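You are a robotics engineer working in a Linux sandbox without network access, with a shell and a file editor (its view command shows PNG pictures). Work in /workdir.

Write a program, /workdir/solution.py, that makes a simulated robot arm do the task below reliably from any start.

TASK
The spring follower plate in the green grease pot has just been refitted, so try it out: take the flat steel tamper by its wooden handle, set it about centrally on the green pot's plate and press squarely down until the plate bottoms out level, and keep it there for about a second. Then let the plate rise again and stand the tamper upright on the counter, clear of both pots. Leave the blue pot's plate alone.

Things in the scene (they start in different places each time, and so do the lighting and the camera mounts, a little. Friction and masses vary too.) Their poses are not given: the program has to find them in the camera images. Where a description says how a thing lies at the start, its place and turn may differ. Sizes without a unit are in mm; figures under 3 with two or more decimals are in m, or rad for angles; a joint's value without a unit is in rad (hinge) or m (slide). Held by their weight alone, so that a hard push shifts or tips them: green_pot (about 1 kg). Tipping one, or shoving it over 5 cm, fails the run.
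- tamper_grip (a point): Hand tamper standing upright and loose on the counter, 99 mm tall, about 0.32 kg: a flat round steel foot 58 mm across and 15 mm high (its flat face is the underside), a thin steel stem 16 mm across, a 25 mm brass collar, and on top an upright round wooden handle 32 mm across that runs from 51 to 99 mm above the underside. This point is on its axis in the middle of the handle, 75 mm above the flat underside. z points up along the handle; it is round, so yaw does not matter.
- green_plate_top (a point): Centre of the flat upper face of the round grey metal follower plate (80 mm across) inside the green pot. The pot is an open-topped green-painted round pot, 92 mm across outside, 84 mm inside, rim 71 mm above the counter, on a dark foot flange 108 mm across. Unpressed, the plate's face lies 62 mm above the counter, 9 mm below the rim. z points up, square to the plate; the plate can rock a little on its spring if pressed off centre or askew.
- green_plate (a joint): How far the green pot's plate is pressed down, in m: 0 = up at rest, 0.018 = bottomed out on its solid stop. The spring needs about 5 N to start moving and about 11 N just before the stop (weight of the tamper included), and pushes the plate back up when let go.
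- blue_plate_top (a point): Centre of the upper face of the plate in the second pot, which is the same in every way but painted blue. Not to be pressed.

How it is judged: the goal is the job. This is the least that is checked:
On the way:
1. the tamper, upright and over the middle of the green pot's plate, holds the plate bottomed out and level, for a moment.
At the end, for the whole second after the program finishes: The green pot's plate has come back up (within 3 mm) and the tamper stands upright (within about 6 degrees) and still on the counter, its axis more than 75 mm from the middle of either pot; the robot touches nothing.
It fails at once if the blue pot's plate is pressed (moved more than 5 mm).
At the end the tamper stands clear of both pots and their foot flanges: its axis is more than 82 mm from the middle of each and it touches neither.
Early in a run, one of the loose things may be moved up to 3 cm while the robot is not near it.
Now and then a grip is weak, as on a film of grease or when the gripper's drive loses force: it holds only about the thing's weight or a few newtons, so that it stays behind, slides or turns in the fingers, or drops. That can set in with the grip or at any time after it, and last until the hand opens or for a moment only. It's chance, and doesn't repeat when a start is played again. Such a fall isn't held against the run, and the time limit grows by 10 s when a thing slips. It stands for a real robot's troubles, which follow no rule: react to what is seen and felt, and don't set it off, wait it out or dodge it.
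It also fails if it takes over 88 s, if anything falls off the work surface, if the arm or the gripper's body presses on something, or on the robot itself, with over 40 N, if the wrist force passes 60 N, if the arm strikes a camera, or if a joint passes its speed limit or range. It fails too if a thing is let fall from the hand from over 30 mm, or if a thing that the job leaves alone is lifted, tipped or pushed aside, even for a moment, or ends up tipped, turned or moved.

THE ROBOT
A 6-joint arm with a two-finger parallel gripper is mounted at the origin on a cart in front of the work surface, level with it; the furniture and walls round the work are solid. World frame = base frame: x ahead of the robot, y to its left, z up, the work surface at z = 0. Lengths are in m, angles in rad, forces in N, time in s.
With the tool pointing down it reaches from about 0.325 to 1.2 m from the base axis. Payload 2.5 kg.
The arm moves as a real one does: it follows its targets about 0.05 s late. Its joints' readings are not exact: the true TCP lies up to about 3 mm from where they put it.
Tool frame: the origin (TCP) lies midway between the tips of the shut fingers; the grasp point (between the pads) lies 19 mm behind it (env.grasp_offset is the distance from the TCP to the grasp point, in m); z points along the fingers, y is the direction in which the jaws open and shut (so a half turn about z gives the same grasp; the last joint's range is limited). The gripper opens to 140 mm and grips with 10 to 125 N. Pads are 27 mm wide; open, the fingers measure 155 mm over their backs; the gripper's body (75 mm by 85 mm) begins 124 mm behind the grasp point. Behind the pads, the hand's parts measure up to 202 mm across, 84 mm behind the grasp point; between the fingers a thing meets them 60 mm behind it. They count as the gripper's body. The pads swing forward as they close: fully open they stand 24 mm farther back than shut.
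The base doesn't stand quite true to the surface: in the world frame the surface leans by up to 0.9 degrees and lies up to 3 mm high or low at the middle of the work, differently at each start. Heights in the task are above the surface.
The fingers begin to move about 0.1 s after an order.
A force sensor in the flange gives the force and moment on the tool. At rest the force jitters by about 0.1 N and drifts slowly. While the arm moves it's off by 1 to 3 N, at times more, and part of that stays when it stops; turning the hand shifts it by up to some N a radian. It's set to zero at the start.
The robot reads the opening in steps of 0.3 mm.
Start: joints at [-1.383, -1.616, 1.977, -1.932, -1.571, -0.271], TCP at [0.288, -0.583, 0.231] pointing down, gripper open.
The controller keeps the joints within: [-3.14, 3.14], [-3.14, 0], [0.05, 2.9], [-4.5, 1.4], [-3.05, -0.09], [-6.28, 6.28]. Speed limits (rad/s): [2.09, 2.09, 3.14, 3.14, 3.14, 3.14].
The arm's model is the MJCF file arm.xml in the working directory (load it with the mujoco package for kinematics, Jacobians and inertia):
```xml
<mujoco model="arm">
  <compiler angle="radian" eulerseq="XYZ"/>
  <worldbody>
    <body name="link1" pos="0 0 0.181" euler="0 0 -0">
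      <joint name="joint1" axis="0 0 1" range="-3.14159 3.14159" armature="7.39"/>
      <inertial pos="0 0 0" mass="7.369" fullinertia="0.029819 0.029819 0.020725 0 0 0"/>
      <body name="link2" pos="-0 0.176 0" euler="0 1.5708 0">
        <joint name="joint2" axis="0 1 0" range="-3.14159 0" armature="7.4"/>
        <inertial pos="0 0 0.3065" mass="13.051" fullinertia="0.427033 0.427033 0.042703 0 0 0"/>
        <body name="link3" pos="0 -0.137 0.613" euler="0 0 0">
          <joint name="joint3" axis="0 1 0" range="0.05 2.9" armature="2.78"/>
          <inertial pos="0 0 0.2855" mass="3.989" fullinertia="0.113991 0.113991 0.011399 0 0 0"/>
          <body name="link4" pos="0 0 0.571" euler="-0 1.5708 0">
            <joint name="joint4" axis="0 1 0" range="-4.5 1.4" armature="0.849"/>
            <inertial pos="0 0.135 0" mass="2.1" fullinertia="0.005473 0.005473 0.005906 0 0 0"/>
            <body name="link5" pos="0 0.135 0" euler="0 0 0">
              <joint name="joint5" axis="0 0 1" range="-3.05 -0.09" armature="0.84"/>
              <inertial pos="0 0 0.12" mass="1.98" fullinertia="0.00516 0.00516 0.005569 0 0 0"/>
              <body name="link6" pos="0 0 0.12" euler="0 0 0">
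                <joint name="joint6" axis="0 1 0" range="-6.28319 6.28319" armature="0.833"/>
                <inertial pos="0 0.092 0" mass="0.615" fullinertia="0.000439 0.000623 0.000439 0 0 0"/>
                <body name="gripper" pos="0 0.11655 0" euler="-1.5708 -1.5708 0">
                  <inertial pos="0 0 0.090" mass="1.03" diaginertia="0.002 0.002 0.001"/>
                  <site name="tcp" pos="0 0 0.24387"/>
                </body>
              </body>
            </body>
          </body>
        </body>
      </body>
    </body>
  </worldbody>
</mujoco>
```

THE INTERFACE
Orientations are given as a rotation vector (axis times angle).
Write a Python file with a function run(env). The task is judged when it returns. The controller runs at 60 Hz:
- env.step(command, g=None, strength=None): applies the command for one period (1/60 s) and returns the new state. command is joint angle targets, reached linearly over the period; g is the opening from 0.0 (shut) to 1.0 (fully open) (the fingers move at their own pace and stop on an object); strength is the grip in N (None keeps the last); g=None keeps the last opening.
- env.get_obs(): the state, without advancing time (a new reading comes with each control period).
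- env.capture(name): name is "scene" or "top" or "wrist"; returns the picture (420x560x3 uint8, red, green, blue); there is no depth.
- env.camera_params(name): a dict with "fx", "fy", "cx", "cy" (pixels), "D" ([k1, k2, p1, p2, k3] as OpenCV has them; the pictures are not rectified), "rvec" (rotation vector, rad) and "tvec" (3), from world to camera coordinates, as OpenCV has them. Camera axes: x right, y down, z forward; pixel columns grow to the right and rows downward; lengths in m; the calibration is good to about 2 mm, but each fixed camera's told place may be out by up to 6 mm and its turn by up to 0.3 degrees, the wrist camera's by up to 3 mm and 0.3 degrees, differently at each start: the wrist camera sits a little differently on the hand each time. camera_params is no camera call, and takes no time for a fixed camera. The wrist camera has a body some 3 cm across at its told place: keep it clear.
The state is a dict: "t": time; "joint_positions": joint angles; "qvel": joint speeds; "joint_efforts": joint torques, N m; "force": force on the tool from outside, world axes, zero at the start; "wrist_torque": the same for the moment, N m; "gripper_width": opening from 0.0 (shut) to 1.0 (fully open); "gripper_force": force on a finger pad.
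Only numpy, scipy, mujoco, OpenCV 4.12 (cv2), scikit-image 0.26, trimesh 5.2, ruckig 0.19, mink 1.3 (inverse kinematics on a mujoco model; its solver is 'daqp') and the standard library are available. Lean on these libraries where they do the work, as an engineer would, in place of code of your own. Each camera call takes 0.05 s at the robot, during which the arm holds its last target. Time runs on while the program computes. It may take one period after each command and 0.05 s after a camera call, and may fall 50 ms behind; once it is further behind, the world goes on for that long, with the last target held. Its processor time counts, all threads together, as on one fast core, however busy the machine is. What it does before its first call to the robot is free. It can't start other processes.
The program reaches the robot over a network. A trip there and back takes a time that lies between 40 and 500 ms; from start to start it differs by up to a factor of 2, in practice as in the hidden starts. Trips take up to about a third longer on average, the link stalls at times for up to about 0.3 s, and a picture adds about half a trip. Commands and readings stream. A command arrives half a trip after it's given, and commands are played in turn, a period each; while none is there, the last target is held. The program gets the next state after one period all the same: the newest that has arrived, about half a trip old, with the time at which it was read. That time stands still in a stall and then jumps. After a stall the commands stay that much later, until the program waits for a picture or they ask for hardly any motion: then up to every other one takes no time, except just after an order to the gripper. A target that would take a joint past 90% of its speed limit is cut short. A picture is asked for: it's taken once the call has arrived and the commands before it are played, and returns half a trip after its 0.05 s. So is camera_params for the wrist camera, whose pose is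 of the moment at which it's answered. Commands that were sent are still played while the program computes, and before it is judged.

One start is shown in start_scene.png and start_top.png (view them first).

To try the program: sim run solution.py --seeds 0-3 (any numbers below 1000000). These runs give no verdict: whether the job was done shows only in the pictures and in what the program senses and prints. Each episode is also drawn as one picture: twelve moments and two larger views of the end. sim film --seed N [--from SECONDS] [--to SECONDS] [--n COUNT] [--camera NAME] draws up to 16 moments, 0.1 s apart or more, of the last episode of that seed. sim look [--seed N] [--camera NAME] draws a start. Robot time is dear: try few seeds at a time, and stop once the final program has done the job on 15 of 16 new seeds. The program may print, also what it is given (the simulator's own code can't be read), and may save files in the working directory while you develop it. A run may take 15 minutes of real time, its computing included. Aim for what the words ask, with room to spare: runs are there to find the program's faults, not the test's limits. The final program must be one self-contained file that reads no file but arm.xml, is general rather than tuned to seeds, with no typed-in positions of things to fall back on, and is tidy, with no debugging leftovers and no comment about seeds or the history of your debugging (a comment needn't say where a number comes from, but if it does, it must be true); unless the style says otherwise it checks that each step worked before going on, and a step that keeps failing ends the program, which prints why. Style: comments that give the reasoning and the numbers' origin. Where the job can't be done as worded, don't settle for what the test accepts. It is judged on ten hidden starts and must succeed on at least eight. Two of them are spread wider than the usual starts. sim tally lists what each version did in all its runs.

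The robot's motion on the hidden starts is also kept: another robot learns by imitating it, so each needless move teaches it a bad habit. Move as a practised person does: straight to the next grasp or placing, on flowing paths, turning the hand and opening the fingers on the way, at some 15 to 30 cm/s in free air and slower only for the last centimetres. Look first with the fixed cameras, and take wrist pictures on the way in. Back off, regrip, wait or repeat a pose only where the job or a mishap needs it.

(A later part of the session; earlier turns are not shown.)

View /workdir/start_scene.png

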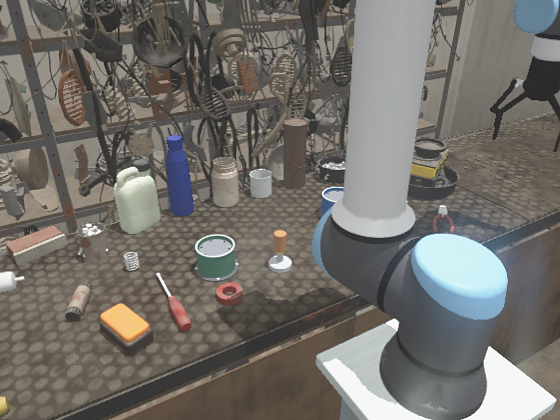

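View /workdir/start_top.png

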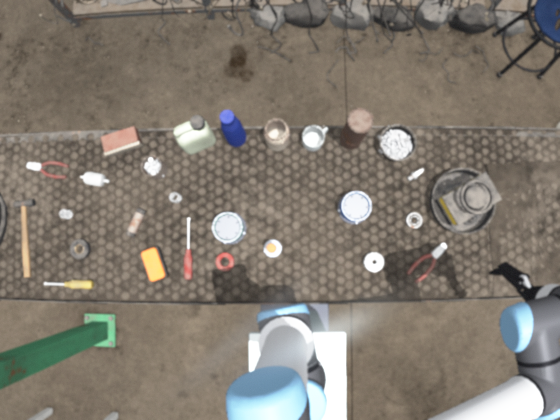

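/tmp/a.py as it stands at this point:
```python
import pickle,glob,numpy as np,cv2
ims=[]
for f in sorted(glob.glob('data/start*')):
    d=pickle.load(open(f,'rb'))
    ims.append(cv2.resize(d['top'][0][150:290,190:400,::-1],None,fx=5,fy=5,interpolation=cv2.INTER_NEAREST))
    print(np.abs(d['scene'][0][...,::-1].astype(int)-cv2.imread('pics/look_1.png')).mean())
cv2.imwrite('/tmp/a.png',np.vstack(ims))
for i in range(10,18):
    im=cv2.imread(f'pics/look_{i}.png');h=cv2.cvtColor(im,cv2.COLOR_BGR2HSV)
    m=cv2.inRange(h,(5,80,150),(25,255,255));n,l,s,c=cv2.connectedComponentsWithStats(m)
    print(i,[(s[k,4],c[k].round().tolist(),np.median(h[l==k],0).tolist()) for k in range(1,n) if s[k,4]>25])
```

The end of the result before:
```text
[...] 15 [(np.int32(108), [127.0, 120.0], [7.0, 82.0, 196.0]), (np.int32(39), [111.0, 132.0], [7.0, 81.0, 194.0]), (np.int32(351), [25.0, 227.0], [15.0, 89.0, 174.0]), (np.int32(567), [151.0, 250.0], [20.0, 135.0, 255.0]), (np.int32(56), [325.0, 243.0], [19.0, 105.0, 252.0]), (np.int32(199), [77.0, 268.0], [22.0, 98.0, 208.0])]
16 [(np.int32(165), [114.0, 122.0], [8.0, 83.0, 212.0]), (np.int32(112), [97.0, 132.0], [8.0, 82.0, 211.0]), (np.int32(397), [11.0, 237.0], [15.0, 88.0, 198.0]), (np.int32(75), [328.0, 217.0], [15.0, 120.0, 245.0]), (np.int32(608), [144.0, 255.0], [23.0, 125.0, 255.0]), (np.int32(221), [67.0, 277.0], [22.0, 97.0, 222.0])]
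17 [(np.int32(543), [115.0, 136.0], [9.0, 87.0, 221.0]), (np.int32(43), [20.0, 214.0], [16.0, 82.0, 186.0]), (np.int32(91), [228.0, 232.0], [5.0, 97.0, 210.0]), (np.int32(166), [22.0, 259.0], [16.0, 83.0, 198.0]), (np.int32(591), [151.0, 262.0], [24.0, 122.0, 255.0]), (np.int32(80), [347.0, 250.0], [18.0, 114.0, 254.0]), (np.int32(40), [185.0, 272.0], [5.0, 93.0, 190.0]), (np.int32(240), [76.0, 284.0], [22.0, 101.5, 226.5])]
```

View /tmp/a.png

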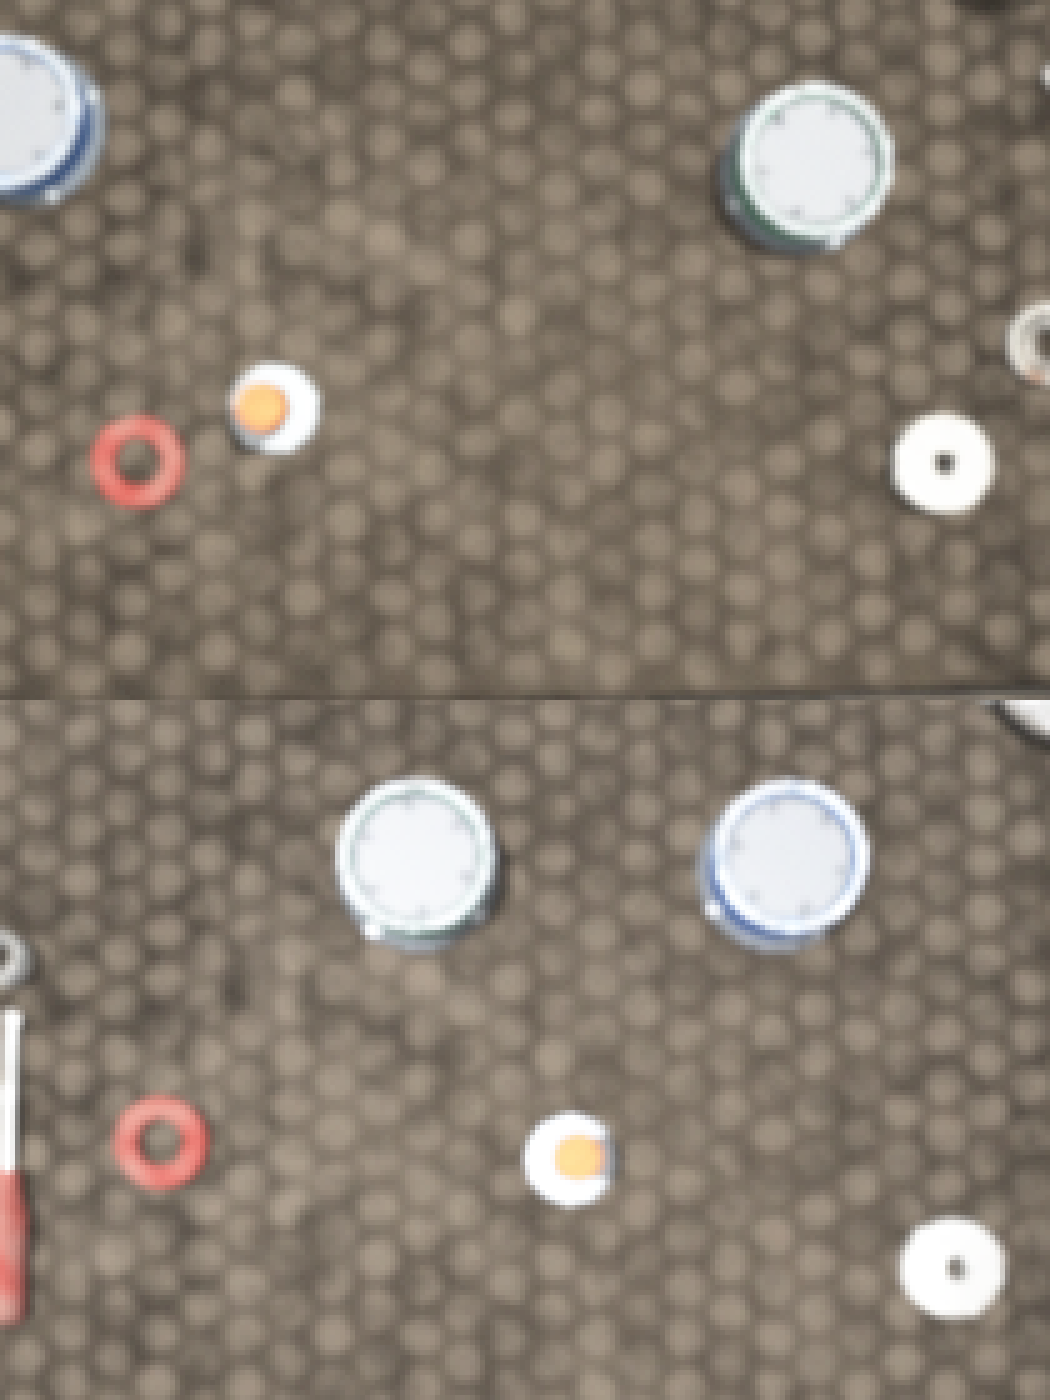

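```bash
cd /workdir; cat > dev/explore.py <<'E'
import numpy as np, cv2, mujoco, mink, pickle, time
from scipy.spatial.transform import Rotation as Rot
DT=1/60
class View:
    def __init__(s,img,c):
        s.img=img; s.K=np.array([[c['fx'],0,c['cx']],[0,c['fy'],c['cy']],[0,0,1]]); s.D=c['D']
        s.R=Rot.from_rotvec(c['rvec']).as_matrix(); s.t=c['tvec']; s.C=-s.R.T@s.t
    def plane(s,uv,z):
        n=cv2.undistortPoints(np.float64(uv).reshape(-1,1,2),s.K,s.D).reshape(2)
        d=s.R.T@np.r_[n,1]; return s.C+d*(z-s.C[2])/d[2]
def run(env):
    m=mujoco.MjModel.from_xml_path('arm.xml'); cfg=mink.Configuration(m)
    task=mink.FrameTask('tcp','site',1,1)
    o=env.get_obs(); cfg.update(o['joint_positions'])
    rec=dict(pics=[],log=[])
    def cap(n):
        im=env.capture(n); c=env.camera_params(n); rec['pics'].append((n,im,c,env.get_obs())); return View(im,c)
    def pose():
        T=cfg.get_transform_frame_to_world('tcp','site'); return T.translation(),T.rotation().as_matrix()
    def step(p,R,g=None,st=None):
        task.set_target(mink.SE3.from_rotation_and_translation(mink.SO3.from_matrix(R),p))
        for _ in range(2): cfg.integrate_inplace(mink.solve_ik(cfg,[task],DT,'daqp',1e-8),DT)
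        o=env.step(cfg.q.copy(),g,st); rec['log'].append((p.copy(),cfg.q.copy(),o)); return o
    def move(p,R=None,v=.25,g=None):
        p0,R0=pose(); R=R0 if R is None else R; w=Rot.from_matrix(R@R0.T).as_rotvec()
        n=int(max(np.linalg.norm(p-p0)/v*1.5,.5)*60)
        for i in range(1,n+1):
            u=i/n; u=u*u*(3-2*u); step(p0+u*(p-p0),Rot.from_rotvec(w*u).as_matrix()@R0,g)
    def wait(t,g=None,st=None):
        p,R=pose()
        for i in range(int(t*60)): o=step(p,R,g,st)
        return o
    top=cap('top'); cap('scene')
    def orange(v,z,amin,amax,near):
        h=cv2.cvtColor(v.img,cv2.COLOR_RGB2HSV); mk=cv2.inRange(h,(10,80,200),(26,255,255))
        n,l,s,c=cv2.connectedComponentsWithStats(mk)
        P=[v.plane(c[k],z) for k in range(1,n) if amin<s[k,4]<amax]
        return min(P,key=lambda p:np.linalg.norm(p[:2]-near))
    tp=orange(top,.099,35,110,[.5,0]); print(tp)
    g=top.img.min(2); mk=cv2.morphologyEx((g>150).astype('u1'),cv2.MORPH_CLOSE,np.ones((3,3)))
    n,l,s,c=cv2.connectedComponentsWithStats(mk)
    pots=[top.plane(c[k],.068) for k in range(1,n) if 650<s[k,4]<1000 and abs(s[k,2]-s[k,3])<5]
    pots=sorted(pots,key=lambda p:np.linalg.norm(p[:2]-[.6,0]))[:2]; print(pots)
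    Rd=np.diag([1.,-1,-1])
    move(np.r_[tp[:2],.20],Rd,g=.55); wait(.2); cap('wrist')
    move(np.r_[tp[:2],.14]); wait(.2); cap('wrist'); cap('scene');cap('top')
    move(np.r_[pots[0][:2],.17]); wait(.2); cap('wrist');cap('scene')
    wait(1.2,g=0); cap('wrist')
    pickle.dump(rec,open(f'data/ex_{time.time_ns()}.pkl','wb'))
E
sim run dev/explore.py --seeds 1-2; python -c "
import pickle,glob,cv2,numpy as np
for i,f in enumerate(sorted(glob.glob('data/ex_*'))):
    p=[x[1][...,::-1] for x in pickle.load(open(f,'rb'))['pics']][1:]
    cv2.imwrite(f'/tmp/e{i}.png',np.vstack([np.hstack(p[k:k+2]) for k in range(0,8,2)]))
"
```

```text
seed 1: ran (15.5 s)
  peaks (forces smoothed over 0.04 s; joint_speed as a share of its limit): {'wrist_N': 1.91, 'joint_speed': 0.28}
  printed:
    [0.44467619 0.16763996 0.099     ]
    [array([ 0.59532911, -0.18443858,  0.068     ]), array([0.63631366, 0.33027313, 0.068     ])]
seed 2: ran (14.08 s)
  peaks (forces smoothed over 0.04 s; joint_speed as a share of its limit): {'wrist_N': 1.79, 'joint_speed': 0.25}
  printed:
    [0.49914164 0.09663631 0.099     ]
    [array([ 0.59181037, -0.12402957,  0.068     ]), array([0.67837174, 0.12588122, 0.068     ])]
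seed 1 drawn, picture: /workdir/pics/film_4_1.png
seed 2 drawn, picture: /workdir/pics/film_4_2.png
2 run
```

View /tmp/e0.png

View /tmp/e1.png

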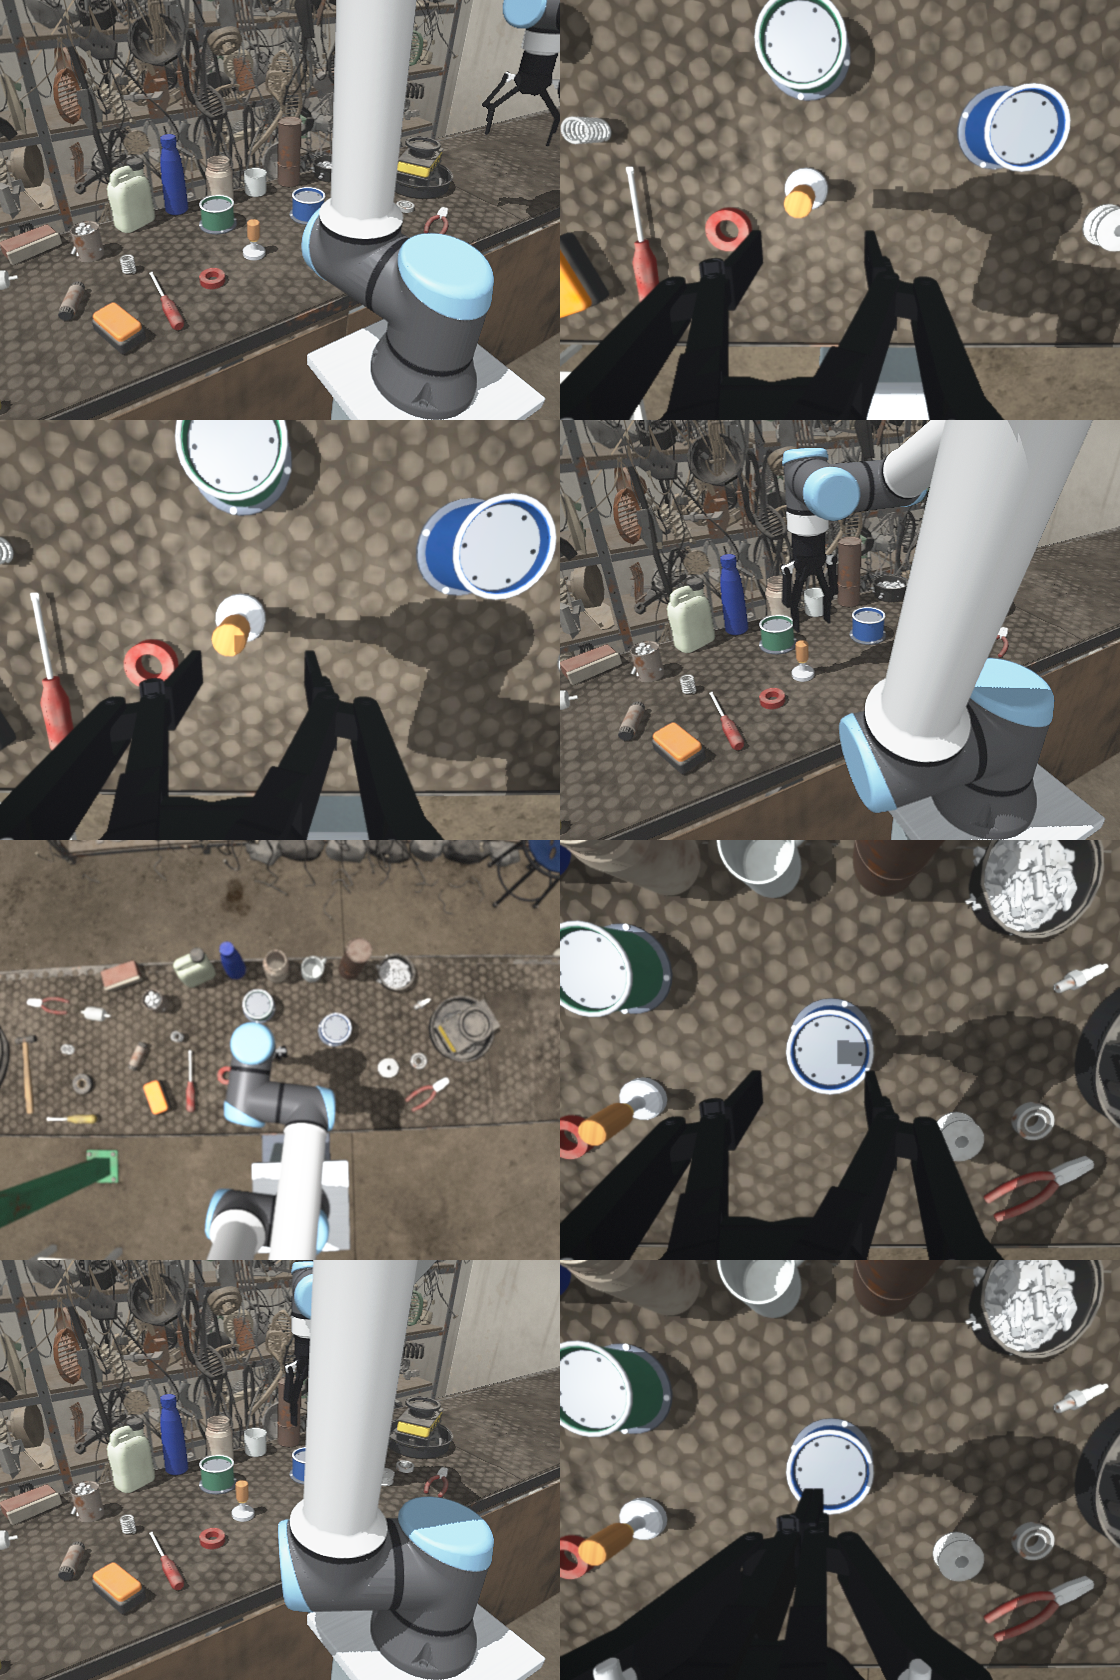

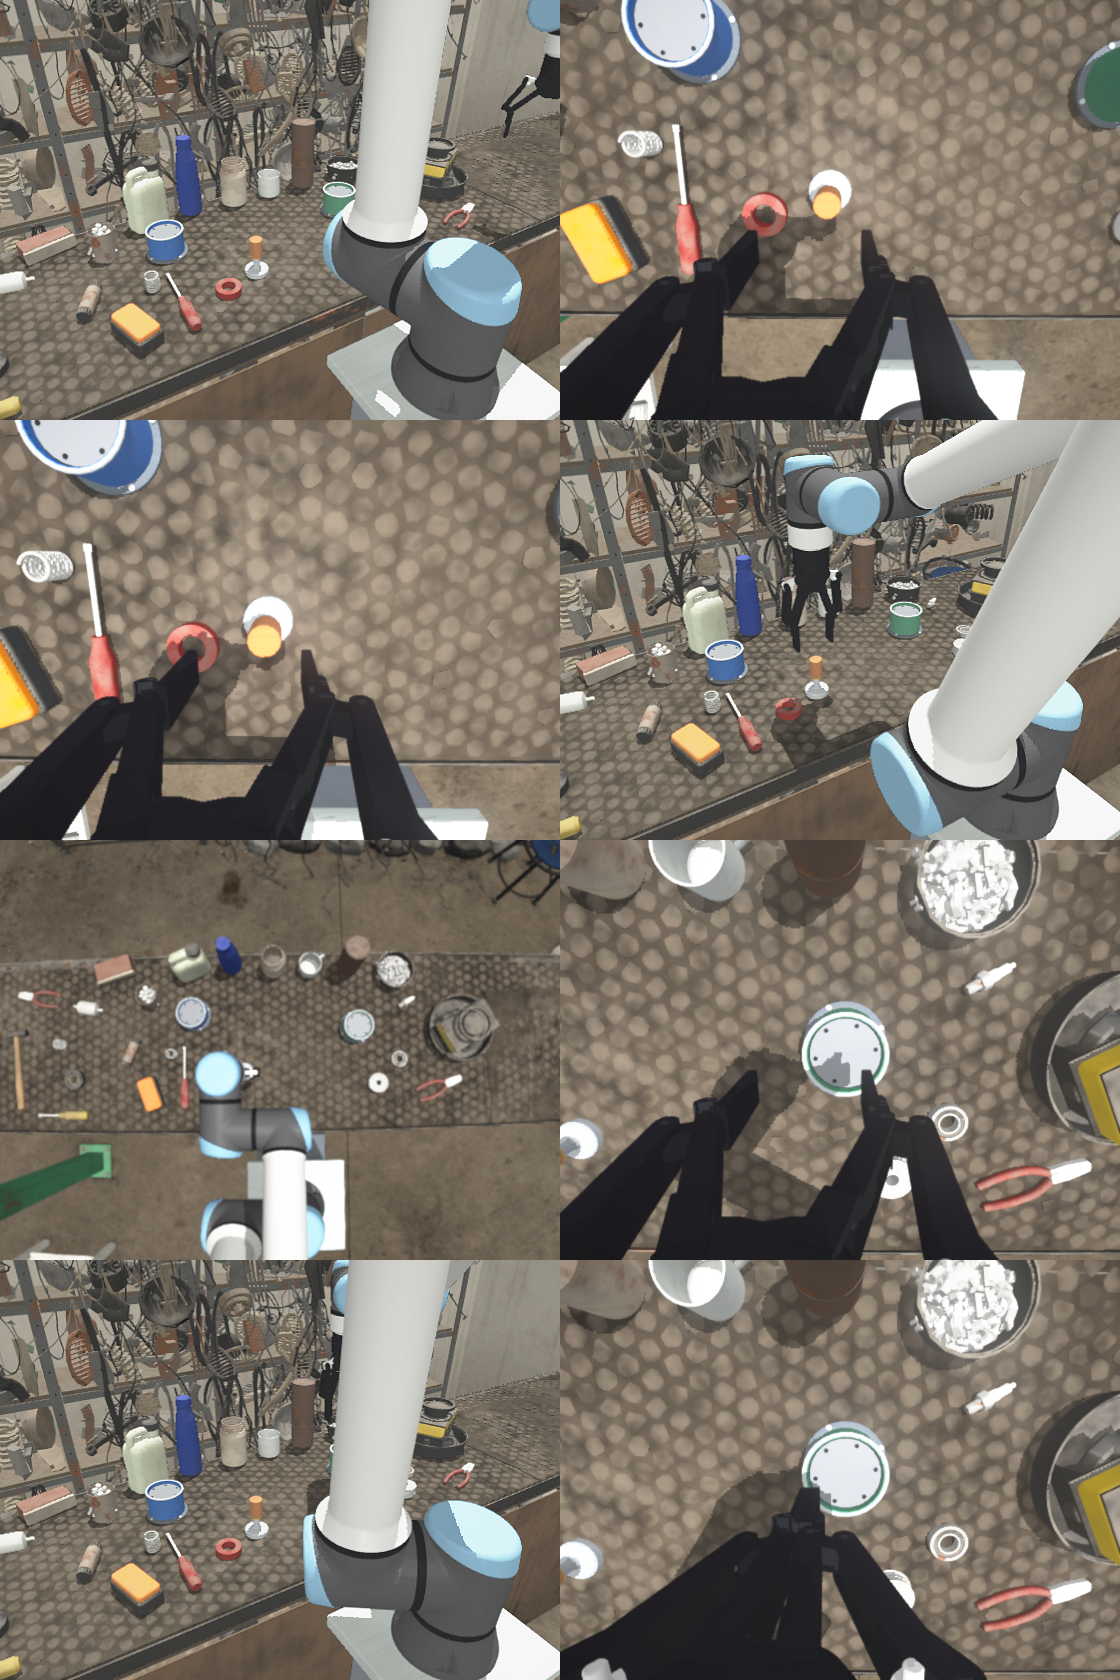

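```bash
cd /workdir; cat > dev/p1_head.py <<'E'
"""Try out the green pot's follower plate with the tamper, then stand the tamper back.

The fixed cameras tell roughly where things are and which pot is green. A wrist picture
on the way in to each grasp or placing gives the exact place and shows how the tamper
sits in the fingers. The press and the set-down are ended by the wrist force. If the
tamper slips, it is stood down or found again, and the job goes on from there.

Lengths are in m, angles in rad, forces in N.
"""
from collections import namedtuple

import cv2
import mink
import mujoco
import numpy as np
import ruckig
from scipy.optimize import least_squares
from scipy.spatial.transform import Rotation

cv2.setNumThreads(1)  # the time of all threads counts against the control period

DT = 1 / 60
UP = np.array([0.0, 0.0, 1.0])

# Sizes from the task. Cylinders are (radius, bottom, top) along the tamper's axis.
FOOT = (0.029, 0.0, 0.015)
NECK = (0.0125, 0.015, 0.051)  # stem and collar, at the collar's width
HANDLE = (0.016, 0.051, 0.099)
GRIP_HEIGHT = 0.075
RIM_INNER, RIM_OUTER, RIM_HEIGHT = 0.042, 0.046, 0.071
FLANGE_RADIUS = 0.054
PLATE_HEIGHT = 0.062
PLATE_TRAVEL = 0.018
FULL_OPENING = 0.140

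# The tamper's pose: the centre of its underside and the unit vector up its handle.
Tamper = namedtuple("Tamper", "foot axis")


class Failure(Exception):
    """The job cannot go on."""


class Slip(Exception):
    """The tamper is not in the fingers as it should be."""


def unit(v):
    return v / np.linalg.norm(v)


def angle_between(a, b):
    return np.arccos(np.clip(a @ b, -1.0, 1.0))


def turn_onto(a, b):
    """The smallest rotation that takes direction a to direction b."""
    return Rotation.align_vectors([b], [a])[0].as_matrix()


def flat_distance(a, b):
    return np.linalg.norm(a[:2] - b[:2])


def at_height(point, z):
    return np.array([point[0], point[1], z])


def circle(radius, count):
    a = np.linspace(0, 2 * np.pi, count, endpoint=False)
    return radius * np.column_stack([np.cos(a), np.sin(a), np.zeros(count)])


E
cat > dev/p2_vision.py <<'E'
# ---------------------------------------------------------------------------- vision

class View:
    """One picture with its calibration, split into the channels that show each part."""

    def __init__(self, image, params):
        self.K = np.array([[params["fx"], 0, params["cx"]],
                           [0, params["fy"], params["cy"]], [0, 0, 1]])
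        self.D, self.rvec, self.tvec = (np.asarray(params[k], float)
                                        for k in ("D", "rvec", "tvec"))
        self.R = Rotation.from_rotvec(self.rvec).as_matrix()
        self.centre = -self.R.T @ self.tvec
        self.image = image
        r, g, b = cv2.split(image.astype(np.float32))
        self.red, self.green, self.blue = r, g, b
        # Bare metal is bright in every channel; the counter is brown and darker.
        self.metal = np.minimum(r, b)
        # Orange wood has far more green than blue, unlike metal, counter and red things.
        self.wood = np.minimum(g, r) - b

    def project(self, points):
        uv = cv2.projectPoints(points.reshape(-1, 3), self.rvec, self.tvec, self.K, self.D)[0]
        return uv.reshape(points.shape[:-1] + (2,))

    def on_plane(self, pixel, z):
        """The point at height z that is seen at a pixel."""
        xy = cv2.undistortPoints(np.float64(pixel).reshape(1, 1, 2), self.K, self.D).ravel()
        ray = self.R.T @ np.append(xy, 1.0)
        return self.centre + ray * (z - self.centre[2]) / ray[2]

    def plan(self, channel, corner, cell, shape):
        """A channel redrawn on the level plane through corner: rows are x, columns y."""
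        to_ray = np.column_stack([cell * self.R[:, 1], cell * self.R[:, 0],
                                  self.R @ corner + self.tvec])
        maps = cv2.initUndistortRectifyMap(self.K, self.D, np.linalg.inv(to_ray), np.eye(3),
                                           shape[::-1], cv2.CV_32FC1)
        return cv2.remap(channel, *maps, cv2.INTER_LINEAR)


def sample(channel, uv):
    """Values of a channel at a 2-D array of pixels; NaN outside the picture."""
    return cv2.remap(channel, uv.astype(np.float32), None, cv2.INTER_LINEAR,
                     borderValue=np.nan)


def ring_mean(plan, cell, inner, outer):
    """At each cell of a plan, the mean over a ring round it."""
    n = int(np.ceil(outer / cell))
    r = cell * np.hypot(*np.mgrid[-n:n + 1, -n:n + 1])
    kernel = ((r >= inner) & (r <= outer)).astype(np.float32)
    return cv2.filter2D(plan, -1, kernel / kernel.sum())


def peaks(score, corner, cell, count, spacing):
    """The highest separate peaks of a plan, as (score, point)."""
    score, found = score.copy(), []
    for _ in range(count):
        _, best, _, (col, row) = cv2.minMaxLoc(score)
        found.append((best, corner + cell * np.array([row, col, 0])))
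        cv2.circle(score, (col, row), int(spacing / cell), float(score.min()), -1)
    return found


# The top picture is searched over the arm's reach in front of it, at about pixel size.
SEARCH_CORNER, SEARCH_CELL, SEARCH_SHAPE = (0.25, -0.65), 0.0025, (320, 520)


def survey_tamper(top):
    """The upright tamper in the top picture: an orange disc over a wider metal one."""
    def plan(channel, z):
        return top.plan(channel, at_height(SEARCH_CORNER, z), SEARCH_CELL, SEARCH_SHAPE)

    wood, metal = plan(top.wood, HANDLE[2]), plan(top.metal, FOOT[2])
    handle = ring_mean(wood, SEARCH_CELL, 0, 0.013) - ring_mean(wood, SEARCH_CELL, 0.019, 0.026)
    foot = ring_mean(metal, SEARCH_CELL, 0.018, 0.027) - ring_mean(metal, SEARCH_CELL, 0.033, 0.042)
    contrast = np.sqrt(np.maximum(handle, 0) * np.maximum(foot, 0))
    (best, place), = peaks(contrast, at_height(SEARCH_CORNER, 0), SEARCH_CELL, 1, 0.05)
    if best < 25:  # grey levels
        raise Failure("the tamper is not to be seen from above")
    return Tamper(place, UP)


def paint(view, rim):
    """How green (+) or blue (-) a pot's wall is, inside and out, in grey levels."""
    inside = [circle(RIM_INNER, 48) - d * UP for d in (0.002, 0.005, 0.008)]
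    outside = [circle(RIM_OUTER, 48) - d * UP for d in (0.010, 0.025, 0.040)]
    uv = view.project(rim + np.array(inside + outside))
    r, g, b = (sample(c, uv) for c in (view.red, view.green, view.blue))
    # Both paints lack red, which sets them apart from metal and from the counter.
    painted = np.maximum(g, b) > 1.1 * r + 5
    return np.where(painted, g - b, 0).mean(), painted.mean()


def survey_pots(top, scene):
    """The centres of the green and the blue pot's rims."""
    corner = at_height(SEARCH_CORNER, RIM_HEIGHT)
    metal = top.plan(top.metal, corner, SEARCH_CELL, SEARCH_SHAPE)
    # A pot is a disc that is bright all over; subtracting the spread rules out
    # speckled and hollow things of like size.
    plate = ring_mean(metal, SEARCH_CELL, 0, 0.034)
    spread = np.sqrt(np.abs(ring_mean(metal ** 2, SEARCH_CELL, 0, 0.034) - plate ** 2))
    rim = ring_mean(metal, SEARCH_CELL, 0.038, RIM_OUTER)
    around = ring_mean(metal, SEARCH_CELL, 0.049, 0.058)
    found = peaks(np.minimum(plate, rim) - spread - around, corner, SEARCH_CELL, 4, 0.08)
    return found


def find_edges(channel, uv, normals, reach):
    """Look along each normal for the step from bright to dark; return places and steps."""
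    offsets = np.arange(-reach - 1, reach + 1.25, 0.5)
    profile = sample(channel, uv[:, None] + offsets[:, None] * normals[:, None])
    drop = np.nan_to_num(profile[:, :-4] - profile[:, 4:])  # over 2 px, an edge's blur
    offsets = offsets[2:-2]
    best = np.argmax(drop * np.exp(-0.5 * (offsets / reach) ** 2), axis=1)
    near = np.abs(offsets - offsets[best, None]) <= 1.5
    step = drop[np.arange(len(uv)), best]
    weight = near * np.maximum(drop - 0.5 * step[:, None], 1e-6)
    return uv + normals * (weight @ offsets / weight.sum(1))[:, None], step


def outward_normals(uv):
    """Unit normals of the picture of a circle."""
    tangent = np.roll(uv, -1, 0) - np.roll(uv, 1, 0)
    normals = tangent[:, ::-1] * [1, -1] / (np.linalg.norm(tangent, axis=1)[:, None] + 1e-9)
    return normals * np.sign(np.sum(normals * (uv - uv.mean(0)), axis=1))[:, None]


def fit_outline(outline, place, x, prior, reaches):
    """Fit the pose x of a model to the edges in pictures.

    outline(x) lists (view, channel, model points, normals, least step), place(x, points)
    carries model points into the world and prior(x) gives further residuals.
    Returns x and, for each entry of the outline, the share of points that lie on an edge.
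    """
    for reach in reaches:
        groups = []
        for view, channel, points, normals, least in outline(x):
            edges, step = find_edges(channel, view.project(place(x, points)), normals, reach)
            groups.append((view, points, normals, edges, step > least))

        def misses(x):
            return [np.sum((view.project(place(x, points)) - edges) * normals, axis=1) * seen
                    for view, points, normals, edges, seen in groups]

        x = least_squares(lambda x: np.concatenate(misses(x) + [prior(x)]), x, x_scale="jac",
                          loss="cauchy", f_scale=reach / 5, max_nfev=6).x
    return x, [np.mean(g[4] & (np.abs(m) < 1.0)) for g, m in zip(groups, misses(x))]


def locate_rim(view, guess):
    """The centre of a pot's rim in a wrist picture, or None if too little of it shows."""
    # The search covers the survey's error (15 mm) and a pot that was moved (30 mm).
    cell, half, search = 0.001, 110, 55
    corner = guess - cell * np.array([half, half, 0])
    red = view.plan(view.red, corner, cell, (2 * half + 1,) * 2)
    ridge = (2 * ring_mean(red, cell, RIM_INNER + 0.001, RIM_OUTER - 0.001)
             - ring_mean(red, cell, RIM_INNER - 0.003, RIM_INNER - 0.001)
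             - ring_mean(red, cell, RIM_OUTER + 0.001, RIM_OUTER + 0.003))
    skip = half - search
    (_, start), = peaks(ridge[skip:-skip, skip:-skip], corner + cell * np.array([skip, skip, 0]),
                        cell, 1, cell)

    def outline(x):
        for radius, side in ((RIM_OUTER, 1), (RIM_INNER, -1)):
            points = circle(radius, 72)
            yield view, view.red, points, side * outward_normals(view.project(x + points)), 25

    rim, shares = fit_outline(outline, np.add, start, lambda x: [(x[2] - guess[2]) / 0.01],
                              (3, 2))
    return rim, shares


def end_circles(cylinder):
    radius, bottom, top = cylinder
    return np.array([circle(radius, 40) + z * UP for z in (bottom, top)])


def fit_tamper(views, guess, reaches=(8, 4, 2)):
    """Fit the outlines of handle and foot; return the pose and how well each matches."""
    frame = turn_onto(UP, guess.axis)

    def place(x, points):
        turn = cv2.Rodrigues(np.array([x[3], x[4], 0.0]))[0]
        return x[:3] + (points - GRIP_HEIGHT * UP) @ (frame @ turn).T

    def outline(x):
        for view in views:
            seen = {part: view.project(place(x, end_circles(part))) for part in (HANDLE, NECK, FOOT)}
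            hulls = {part: cv2.convexHull(np.float32(uv.reshape(-1, 2))) for part, uv in seen.items()}
            for part, channel, least in ((HANDLE, view.wood, 15), (FOOT, view.metal, 20)):
                uv = seen[part].reshape(-1, 2)
                normals = np.vstack([outward_normals(c) for c in seen[part]])
                keep = cv2.convexHull(np.float32(uv), returnPoints=False).ravel()
                if part is FOOT:
                    free = [i for i in keep if all(
                        cv2.pointPolygonTest(hulls[p], tuple(uv[i]), True) < -2
                        for p in (HANDLE, NECK))]
                    keep = free or keep
                yield view, channel, end_circles(part).reshape(-1, 3)[keep], normals[keep], least

    start = np.append(guess.foot + GRIP_HEIGHT * guess.axis, [0.0, 0.0])
    # The weak prior only steadies what the pictures leave open.
    scale = np.array([0.02, 0.02, 0.02, 0.3, 0.3])
    x, shares = fit_outline(outline, place, start, lambda x: (x - start) / scale, reaches)
    foot, tip = place(x, np.array([0 * UP, UP]))
    return Tamper(foot, tip - foot), shares


def wood_blobs(view):
    """Pixel centres and areas of the orange patches in a picture."""
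    hsv = cv2.cvtColor(view.image, cv2.COLOR_RGB2HSV)
    mask = cv2.inRange(hsv, (9, 105, 90), (30, 255, 255))
    mask = cv2.morphologyEx(mask, cv2.MORPH_OPEN, np.ones((5, 5), np.uint8))
    _, _, stats, centres = cv2.connectedComponentsWithStats(mask)
    return list(zip(centres[1:], stats[1:, cv2.CC_STAT_AREA]))


E
cat dev/p1_head.py dev/p2_vision.py > dev/v.py; cat > /tmp/a.py <<'E'
import sys;sys.path.insert(0,'dev')
from v import *
import pickle,glob,time
np.set_printoptions(precision=4,suppress=True)
for f in sorted(glob.glob('data/ex_*')):
    V=[View(p[1],p[2]) for p in pickle.load(open(f,'rb'))['pics']]
    t=time.time();T=survey_tamper(V[0]);P=survey_pots(V[0],V[1]);print(T,time.time()-t)
    for s,p in P: print(round(s),p,np.array(paint(V[0],p)),np.array(paint(V[1],p)))
    for v in V[2:4]:
        b=min(wood_blobs(v),key=lambda b:flat_distance(v.on_plane(b[0],.075),T.foot));print(wood_blobs(v))
        t=time.time();print(fit_tamper([v],Tamper(at_height(v.on_plane(b[0],.075),0),UP)),time.time()-t)
    for v in V[2:4]+[V[6],V[8]]:
        for s,p in P[:2]:
            t=time.time();r=locate_rim(v,p);print(r,np.array(paint(v,r[0])),time.time()-t)
E
python /tmp/a.py
```

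```text
Tamper(foot=array([0.5, 0.1, 0. ]), axis=array([0., 0., 1.])) 0.09188652038574219
88 [0.6825 0.125  0.071 ] [0. 0.] [3.8334 0.2431]
81 [ 0.595 -0.13   0.071] [-1.5752  0.0833] [-12.3286   0.2917]
71 [ 0.7675 -0.335   0.071 ] [0. 0.] [0. 0.]
23 [0.81  0.58  0.071] [0. 0.] [0. 0.]
[(array([239.1487, 201.45  ]), np.int32(760)), (array([ 11.1023, 290.8101]), np.int32(1222))]
(Tamper(foot=array([ 0.5004,  0.1257, -0.0159]), axis=array([ 0.0013, -0.0122,  0.9999])), [np.float64(0.8095238095238095), np.float64(1.0)]) 0.02621912956237793
[(array([234.3521, 215.382 ]), np.int32(869))]
(Tamper(foot=array([ 0.5009,  0.1257, -0.0116]), axis=array([ 0.004 , -0.0143,  0.9999])), [np.float64(0.8095238095238095), np.float64(0.967741935483871)]) 0.01848602294921875
(array([0.6706, 0.1163, 0.0799]), [np.float64(0.7916666666666666), np.float64(0.8194444444444444)]) [6.1072 0.4549] 0.030269861221313477
(array([ 0.5841, -0.1273,  0.0777]), [np.float64(0.9027777777777778), np.float64(1.0)]) [-33.821    0.5972] 0.028095245361328125
(array([0.6705, 0.116 , 0.0801]), [np.float64(0.5972222222222222), np.float64(0.5416666666666666)]) [3.2603 0.2917] 0.027934551239013672
(array([ 0.5843, -0.126 ,  0.0786]), [np.float64(1.0), np.float64(0.5138888888888888)]) [-33.6963   0.5764] 0.026226043701171875
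(array([0.6759, 0.11  , 0.0797]), [np.float64(0.6666666666666666), np.float64(0.5416666666666666)]) [4.2705 0.3576] 0.024992704391479492
(array([ 0.5894, -0.1333,  0.0775]), [np.float64(0.9583333333333334), np.float64(1.0)]) [-25.8762   0.6528] 0.02607440948486328
(array([0.6759, 0.1099, 0.0796]), [np.float64(0.6666666666666666), np.float64(0.5277777777777778)]) [4.3803 0.3646] 0.025820493698120117
(array([ 0.5894, -0.1334,  0.0776]), [np.float64(0.875), np.float64(0.9027777777777778)]) [-22.5556   0.5556] 0.028246641159057617
Tamper(foot=array([0.445 , 0.1675, 0.    ]), axis=array([0., 0., 1.])) 0.09977221488952637
91 [ 0.595 -0.185  0.071] [0.2577 0.0278] [12.5014  0.5521]
89 [ 0.76   -0.3225  0.071 ] [0. 0.] [0. 0.]
83 [0.6375 0.335  0.071 ] [-6.8764  0.3576] [-25.0804   0.5451]
17 [0.7975 0.58   0.071 ] [0. 0.] [0. 0.]
[(array([266.9704, 202.9139]), np.int32(743)), (array([ 35.2222, 242.8165]), np.int32(3466))]
(Tamper(foot=array([ 0.4447,  0.1622, -0.0102]), axis=array([0.0199, 0.0006, 0.9998])), [np.float64(0.7857142857142857), np.float64(1.0)]) 0.031057119369506836
[(array([264.0568, 217.3764]), np.int32(1092)), (array([ 13.7551, 274.109 ]), np.int32(1927))]
(Tamper(foot=array([ 0.4444,  0.1622, -0.0101]), axis=array([ 0.0184, -0.001 ,  0.9998])), [np.float64(0.8571428571428571), np.float64(0.967741935483871)]) 0.02905130386352539
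(array([ 0.5784, -0.1674,  0.0597]), [np.float64(0.041666666666666664), np.float64(0.3055555555555556)]) [-0.1456  0.0764] 0.02454400062561035
(array([ 0.705 , -0.3775,  0.071 ]), [np.float64(0.0), np.float64(0.0)]) [0. 0.] 0.017179489135742188
(array([ 0.626, -0.133,  0.071]), [np.float64(0.0), np.float64(0.0)]) [0. 0.] 0.01766681671142578
(array([ 0.705 , -0.3775,  0.071 ]), [np.float64(0.0), np.float64(0.0)]) [0. 0.] 0.017490386962890625
(array([ 0.5911, -0.2105,  0.0808]), [np.float64(0.9305555555555556), np.float64(0.9305555555555556)]) [8.0881 0.4792] 0.03228592872619629
(array([ 0.7511, -0.3317,  0.0638]), [np.float64(0.2222222222222222), np.float64(0.16666666666666666)]) [0. 0.] 0.03182339668273926
(array([ 0.591 , -0.2102,  0.0795]), [np.float64(0.8055555555555556), np.float64(0.9166666666666666)]) [8.244  0.4792] 0.028325319290161133
(array([ 0.7631, -0.3296,  0.0633]), [np.float64(0.3611111111111111), np.float64(0.16666666666666666)]) [0. 0.] 0.03342175483703613
```

```bash
cd /workdir; cat > /tmp/a.py <<'E'
import sys;sys.path.insert(0,'dev')
from v import *
import pickle,glob,time
np.set_printoptions(precision=4,suppress=True)
F=sorted(glob.glob('data/ex_*'));out=[]
def crop(v,c,pts,n=55):
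    u=np.int32(v.project(c));im=cv2.resize(v.image[u[1]-n:u[1]+n,u[0]-n:u[0]+n,::-1],None,fx=6,fy=6,interpolation=cv2.INTER_NEAREST)
    for p in v.project(pts.reshape(-1,3)): cv2.circle(im,np.int32((p-u+n+.5)*6),1,(0,0,255),-1)
    return im
for f in F:
    V=[View(p[1],p[2]) for p in pickle.load(open(f,'rb'))['pics']]
    T=survey_tamper(V[0]);P=survey_pots(V[0],V[1])
    v=V[3];b=min(wood_blobs(v),key=lambda b:flat_distance(v.on_plane(b[0],.075),T.foot))
    t,_=fit_tamper([v],Tamper(at_height(v.on_plane(b[0],.075),0),UP))
    a=crop(v,t.foot+.05*UP,t.foot+np.array([end_circles(c) for c in (HANDLE,FOOT)])@turn_onto(UP,t.axis).T)
    v=V[6];r,_=locate_rim(v,max(P[:3],key=lambda p:-abs(p[1][1]+.15))[1])
    out.append(np.hstack([a,crop(v,r,r+np.array([circle(.042,40),circle(.046,40)]))]))
    print(fit_tamper([V[2],V[3],V[6]],t))
cv2.imwrite('/tmp/a.png',np.vstack(out))
E
python /tmp/a.py
```

View /tmp/a.png

```text
(Tamper(foot=array([ 0.5023,  0.1247, -0.002 ]), axis=array([ 0.0275, -0.0214,  0.9994])), [np.float64(0.6666666666666666), np.float64(0.9333333333333333), np.float64(0.5952380952380952), np.float64(0.8387096774193549), np.float64(0.6190476190476191), np.float64(0.4117647058823529)])
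(Tamper(foot=array([0.4462, 0.1618, 0.0018]), axis=array([ 0.0446, -0.0013,  0.999 ])), [np.float64(0.5714285714285714), np.float64(1.0), np.float64(0.5238095238095238), np.float64(0.9666666666666667), np.float64(0.09523809523809523), np.float64(0.2647058823529412)])
```

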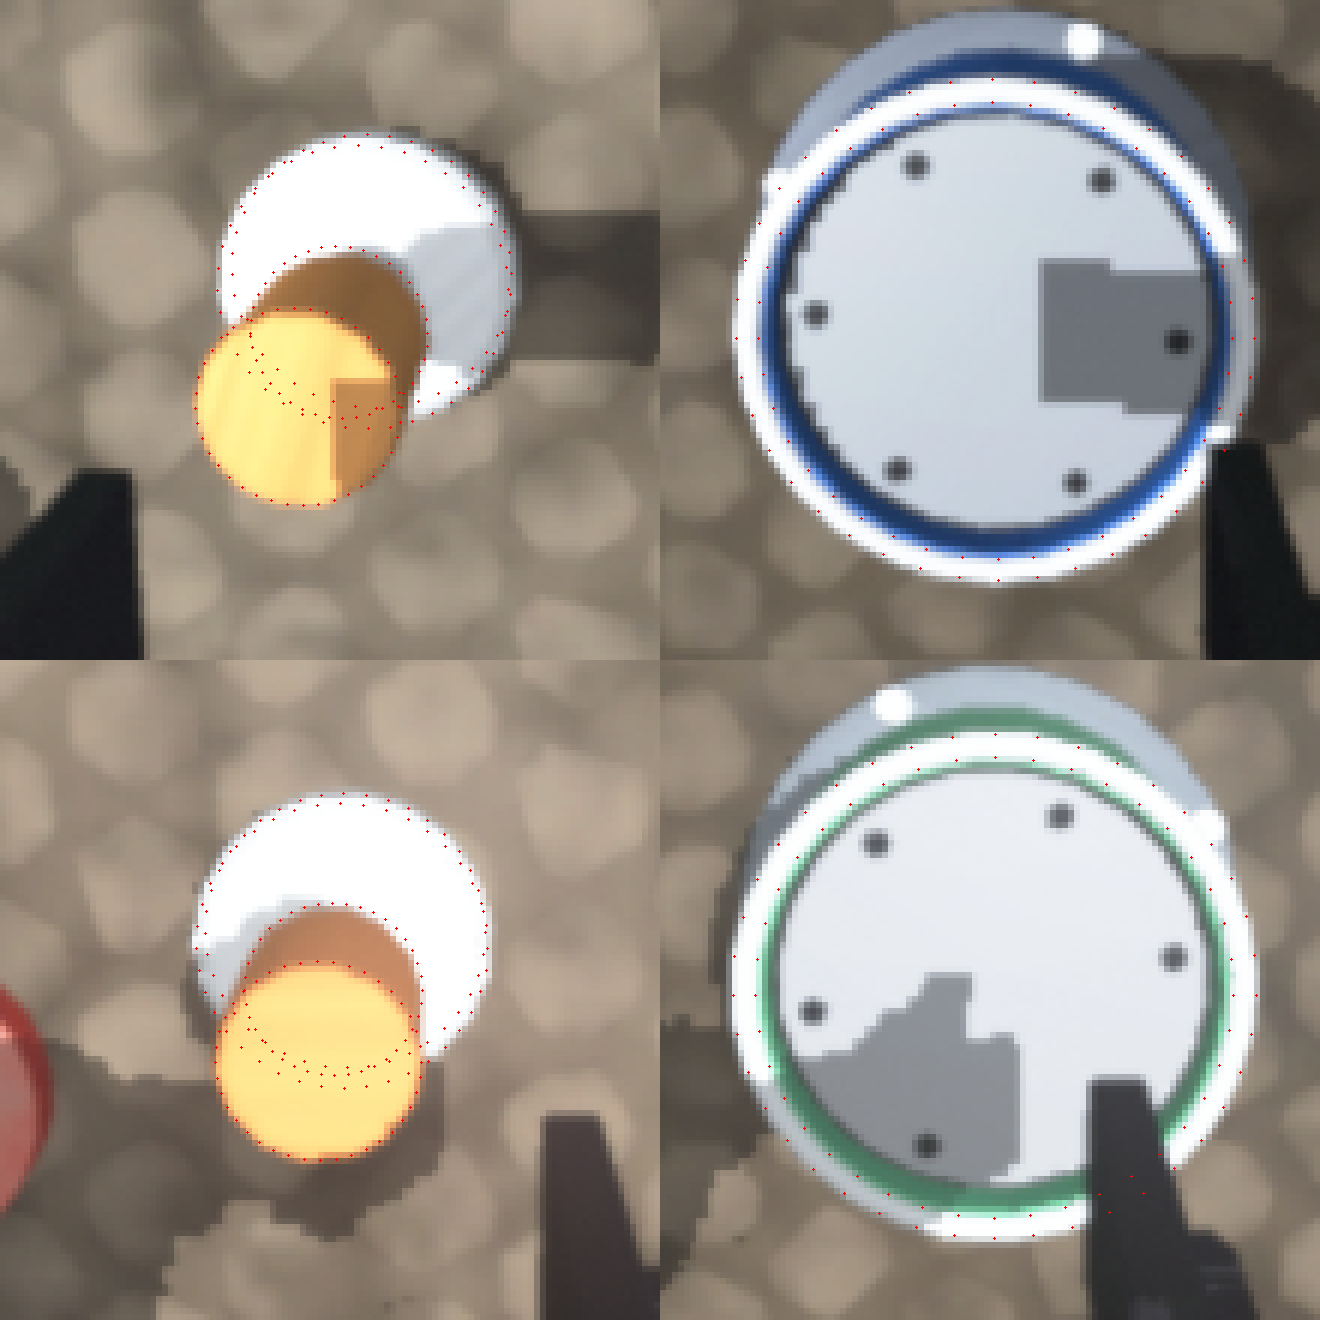

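```bash
cd /workdir; cat > /tmp/a.py <<'E'
import sys;sys.path.insert(0,'dev')
from v import *
import pickle,glob,time
np.set_printoptions(precision=4,suppress=True)
F=sorted(glob.glob('data/ex_*'))
V=[View(p[1],p[2]) for p in pickle.load(open(F[0],'rb'))['pics']]
def circ(views,c,r,ch,side,least,sel=None):
    x=np.r_[c,r]
    for reach in (4,3,2,2):
        G=[]
        for v in views:
            U=circle(1,72);uv=v.project(x[:3]+x[3]*U);n=side*outward_normals(uv);e,s=find_edges(getattr(v,ch),uv,n,reach);G.append((v,n,e,s>least))
        res=lambda x:np.concatenate([np.sum((v.project(x[:3]+x[3]*U)-e)*n,1)[k] for v,n,e,k in G])
        x=least_squares(res,x,loss='cauchy',f_scale=.3,x_scale='jac').x
    print(ch,side,x,np.median(abs(res(x))),len(res(x)))
W=[V[2],V[3],V[6]]
for c in ([.587,-.1333,.069],[.674,.116,.07]):
    circ(W,c,.047,'red',1,25);circ(W,c,.043,'red',-1,25)
circ(W,[.5023,.1247,.013],.028,'metal',1,25)
circ(W,[.504,.123,.097],.0155,'wood',1,15)
v=V[6];cv2.imwrite('/tmp/a.png',np.hstack([cv2.resize(v.image[230:330,0:130,::-1],None,fx=6,fy=6,interpolation=cv2.INTER_NEAREST),cv2.resize(V[4].image[205:265,225:265,::-1],None,fx=10,fy=10,interpolation=cv2.INTER_NEAREST)]))
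E
python /tmp/a.py
```

View /tmp/a.png

```text
red 1 [ 0.5843 -0.1337  0.0675  0.048 ] 0.20154291593374007 215
red -1 [ 0.5844 -0.1337  0.0673  0.0428] 0.14866337763486612 216
red 1 [0.6739 0.1177 0.0686 0.048 ] 0.19595472197805058 149
red -1 [0.6743 0.1177 0.0674 0.0432] 0.21328237474963035 148
metal 1 [0.5044 0.1233 0.0118 0.0289] 0.2370901835078684 175
wood 1 [0.504  0.1226 0.0975 0.0151] 0.23976227708706907 216
```

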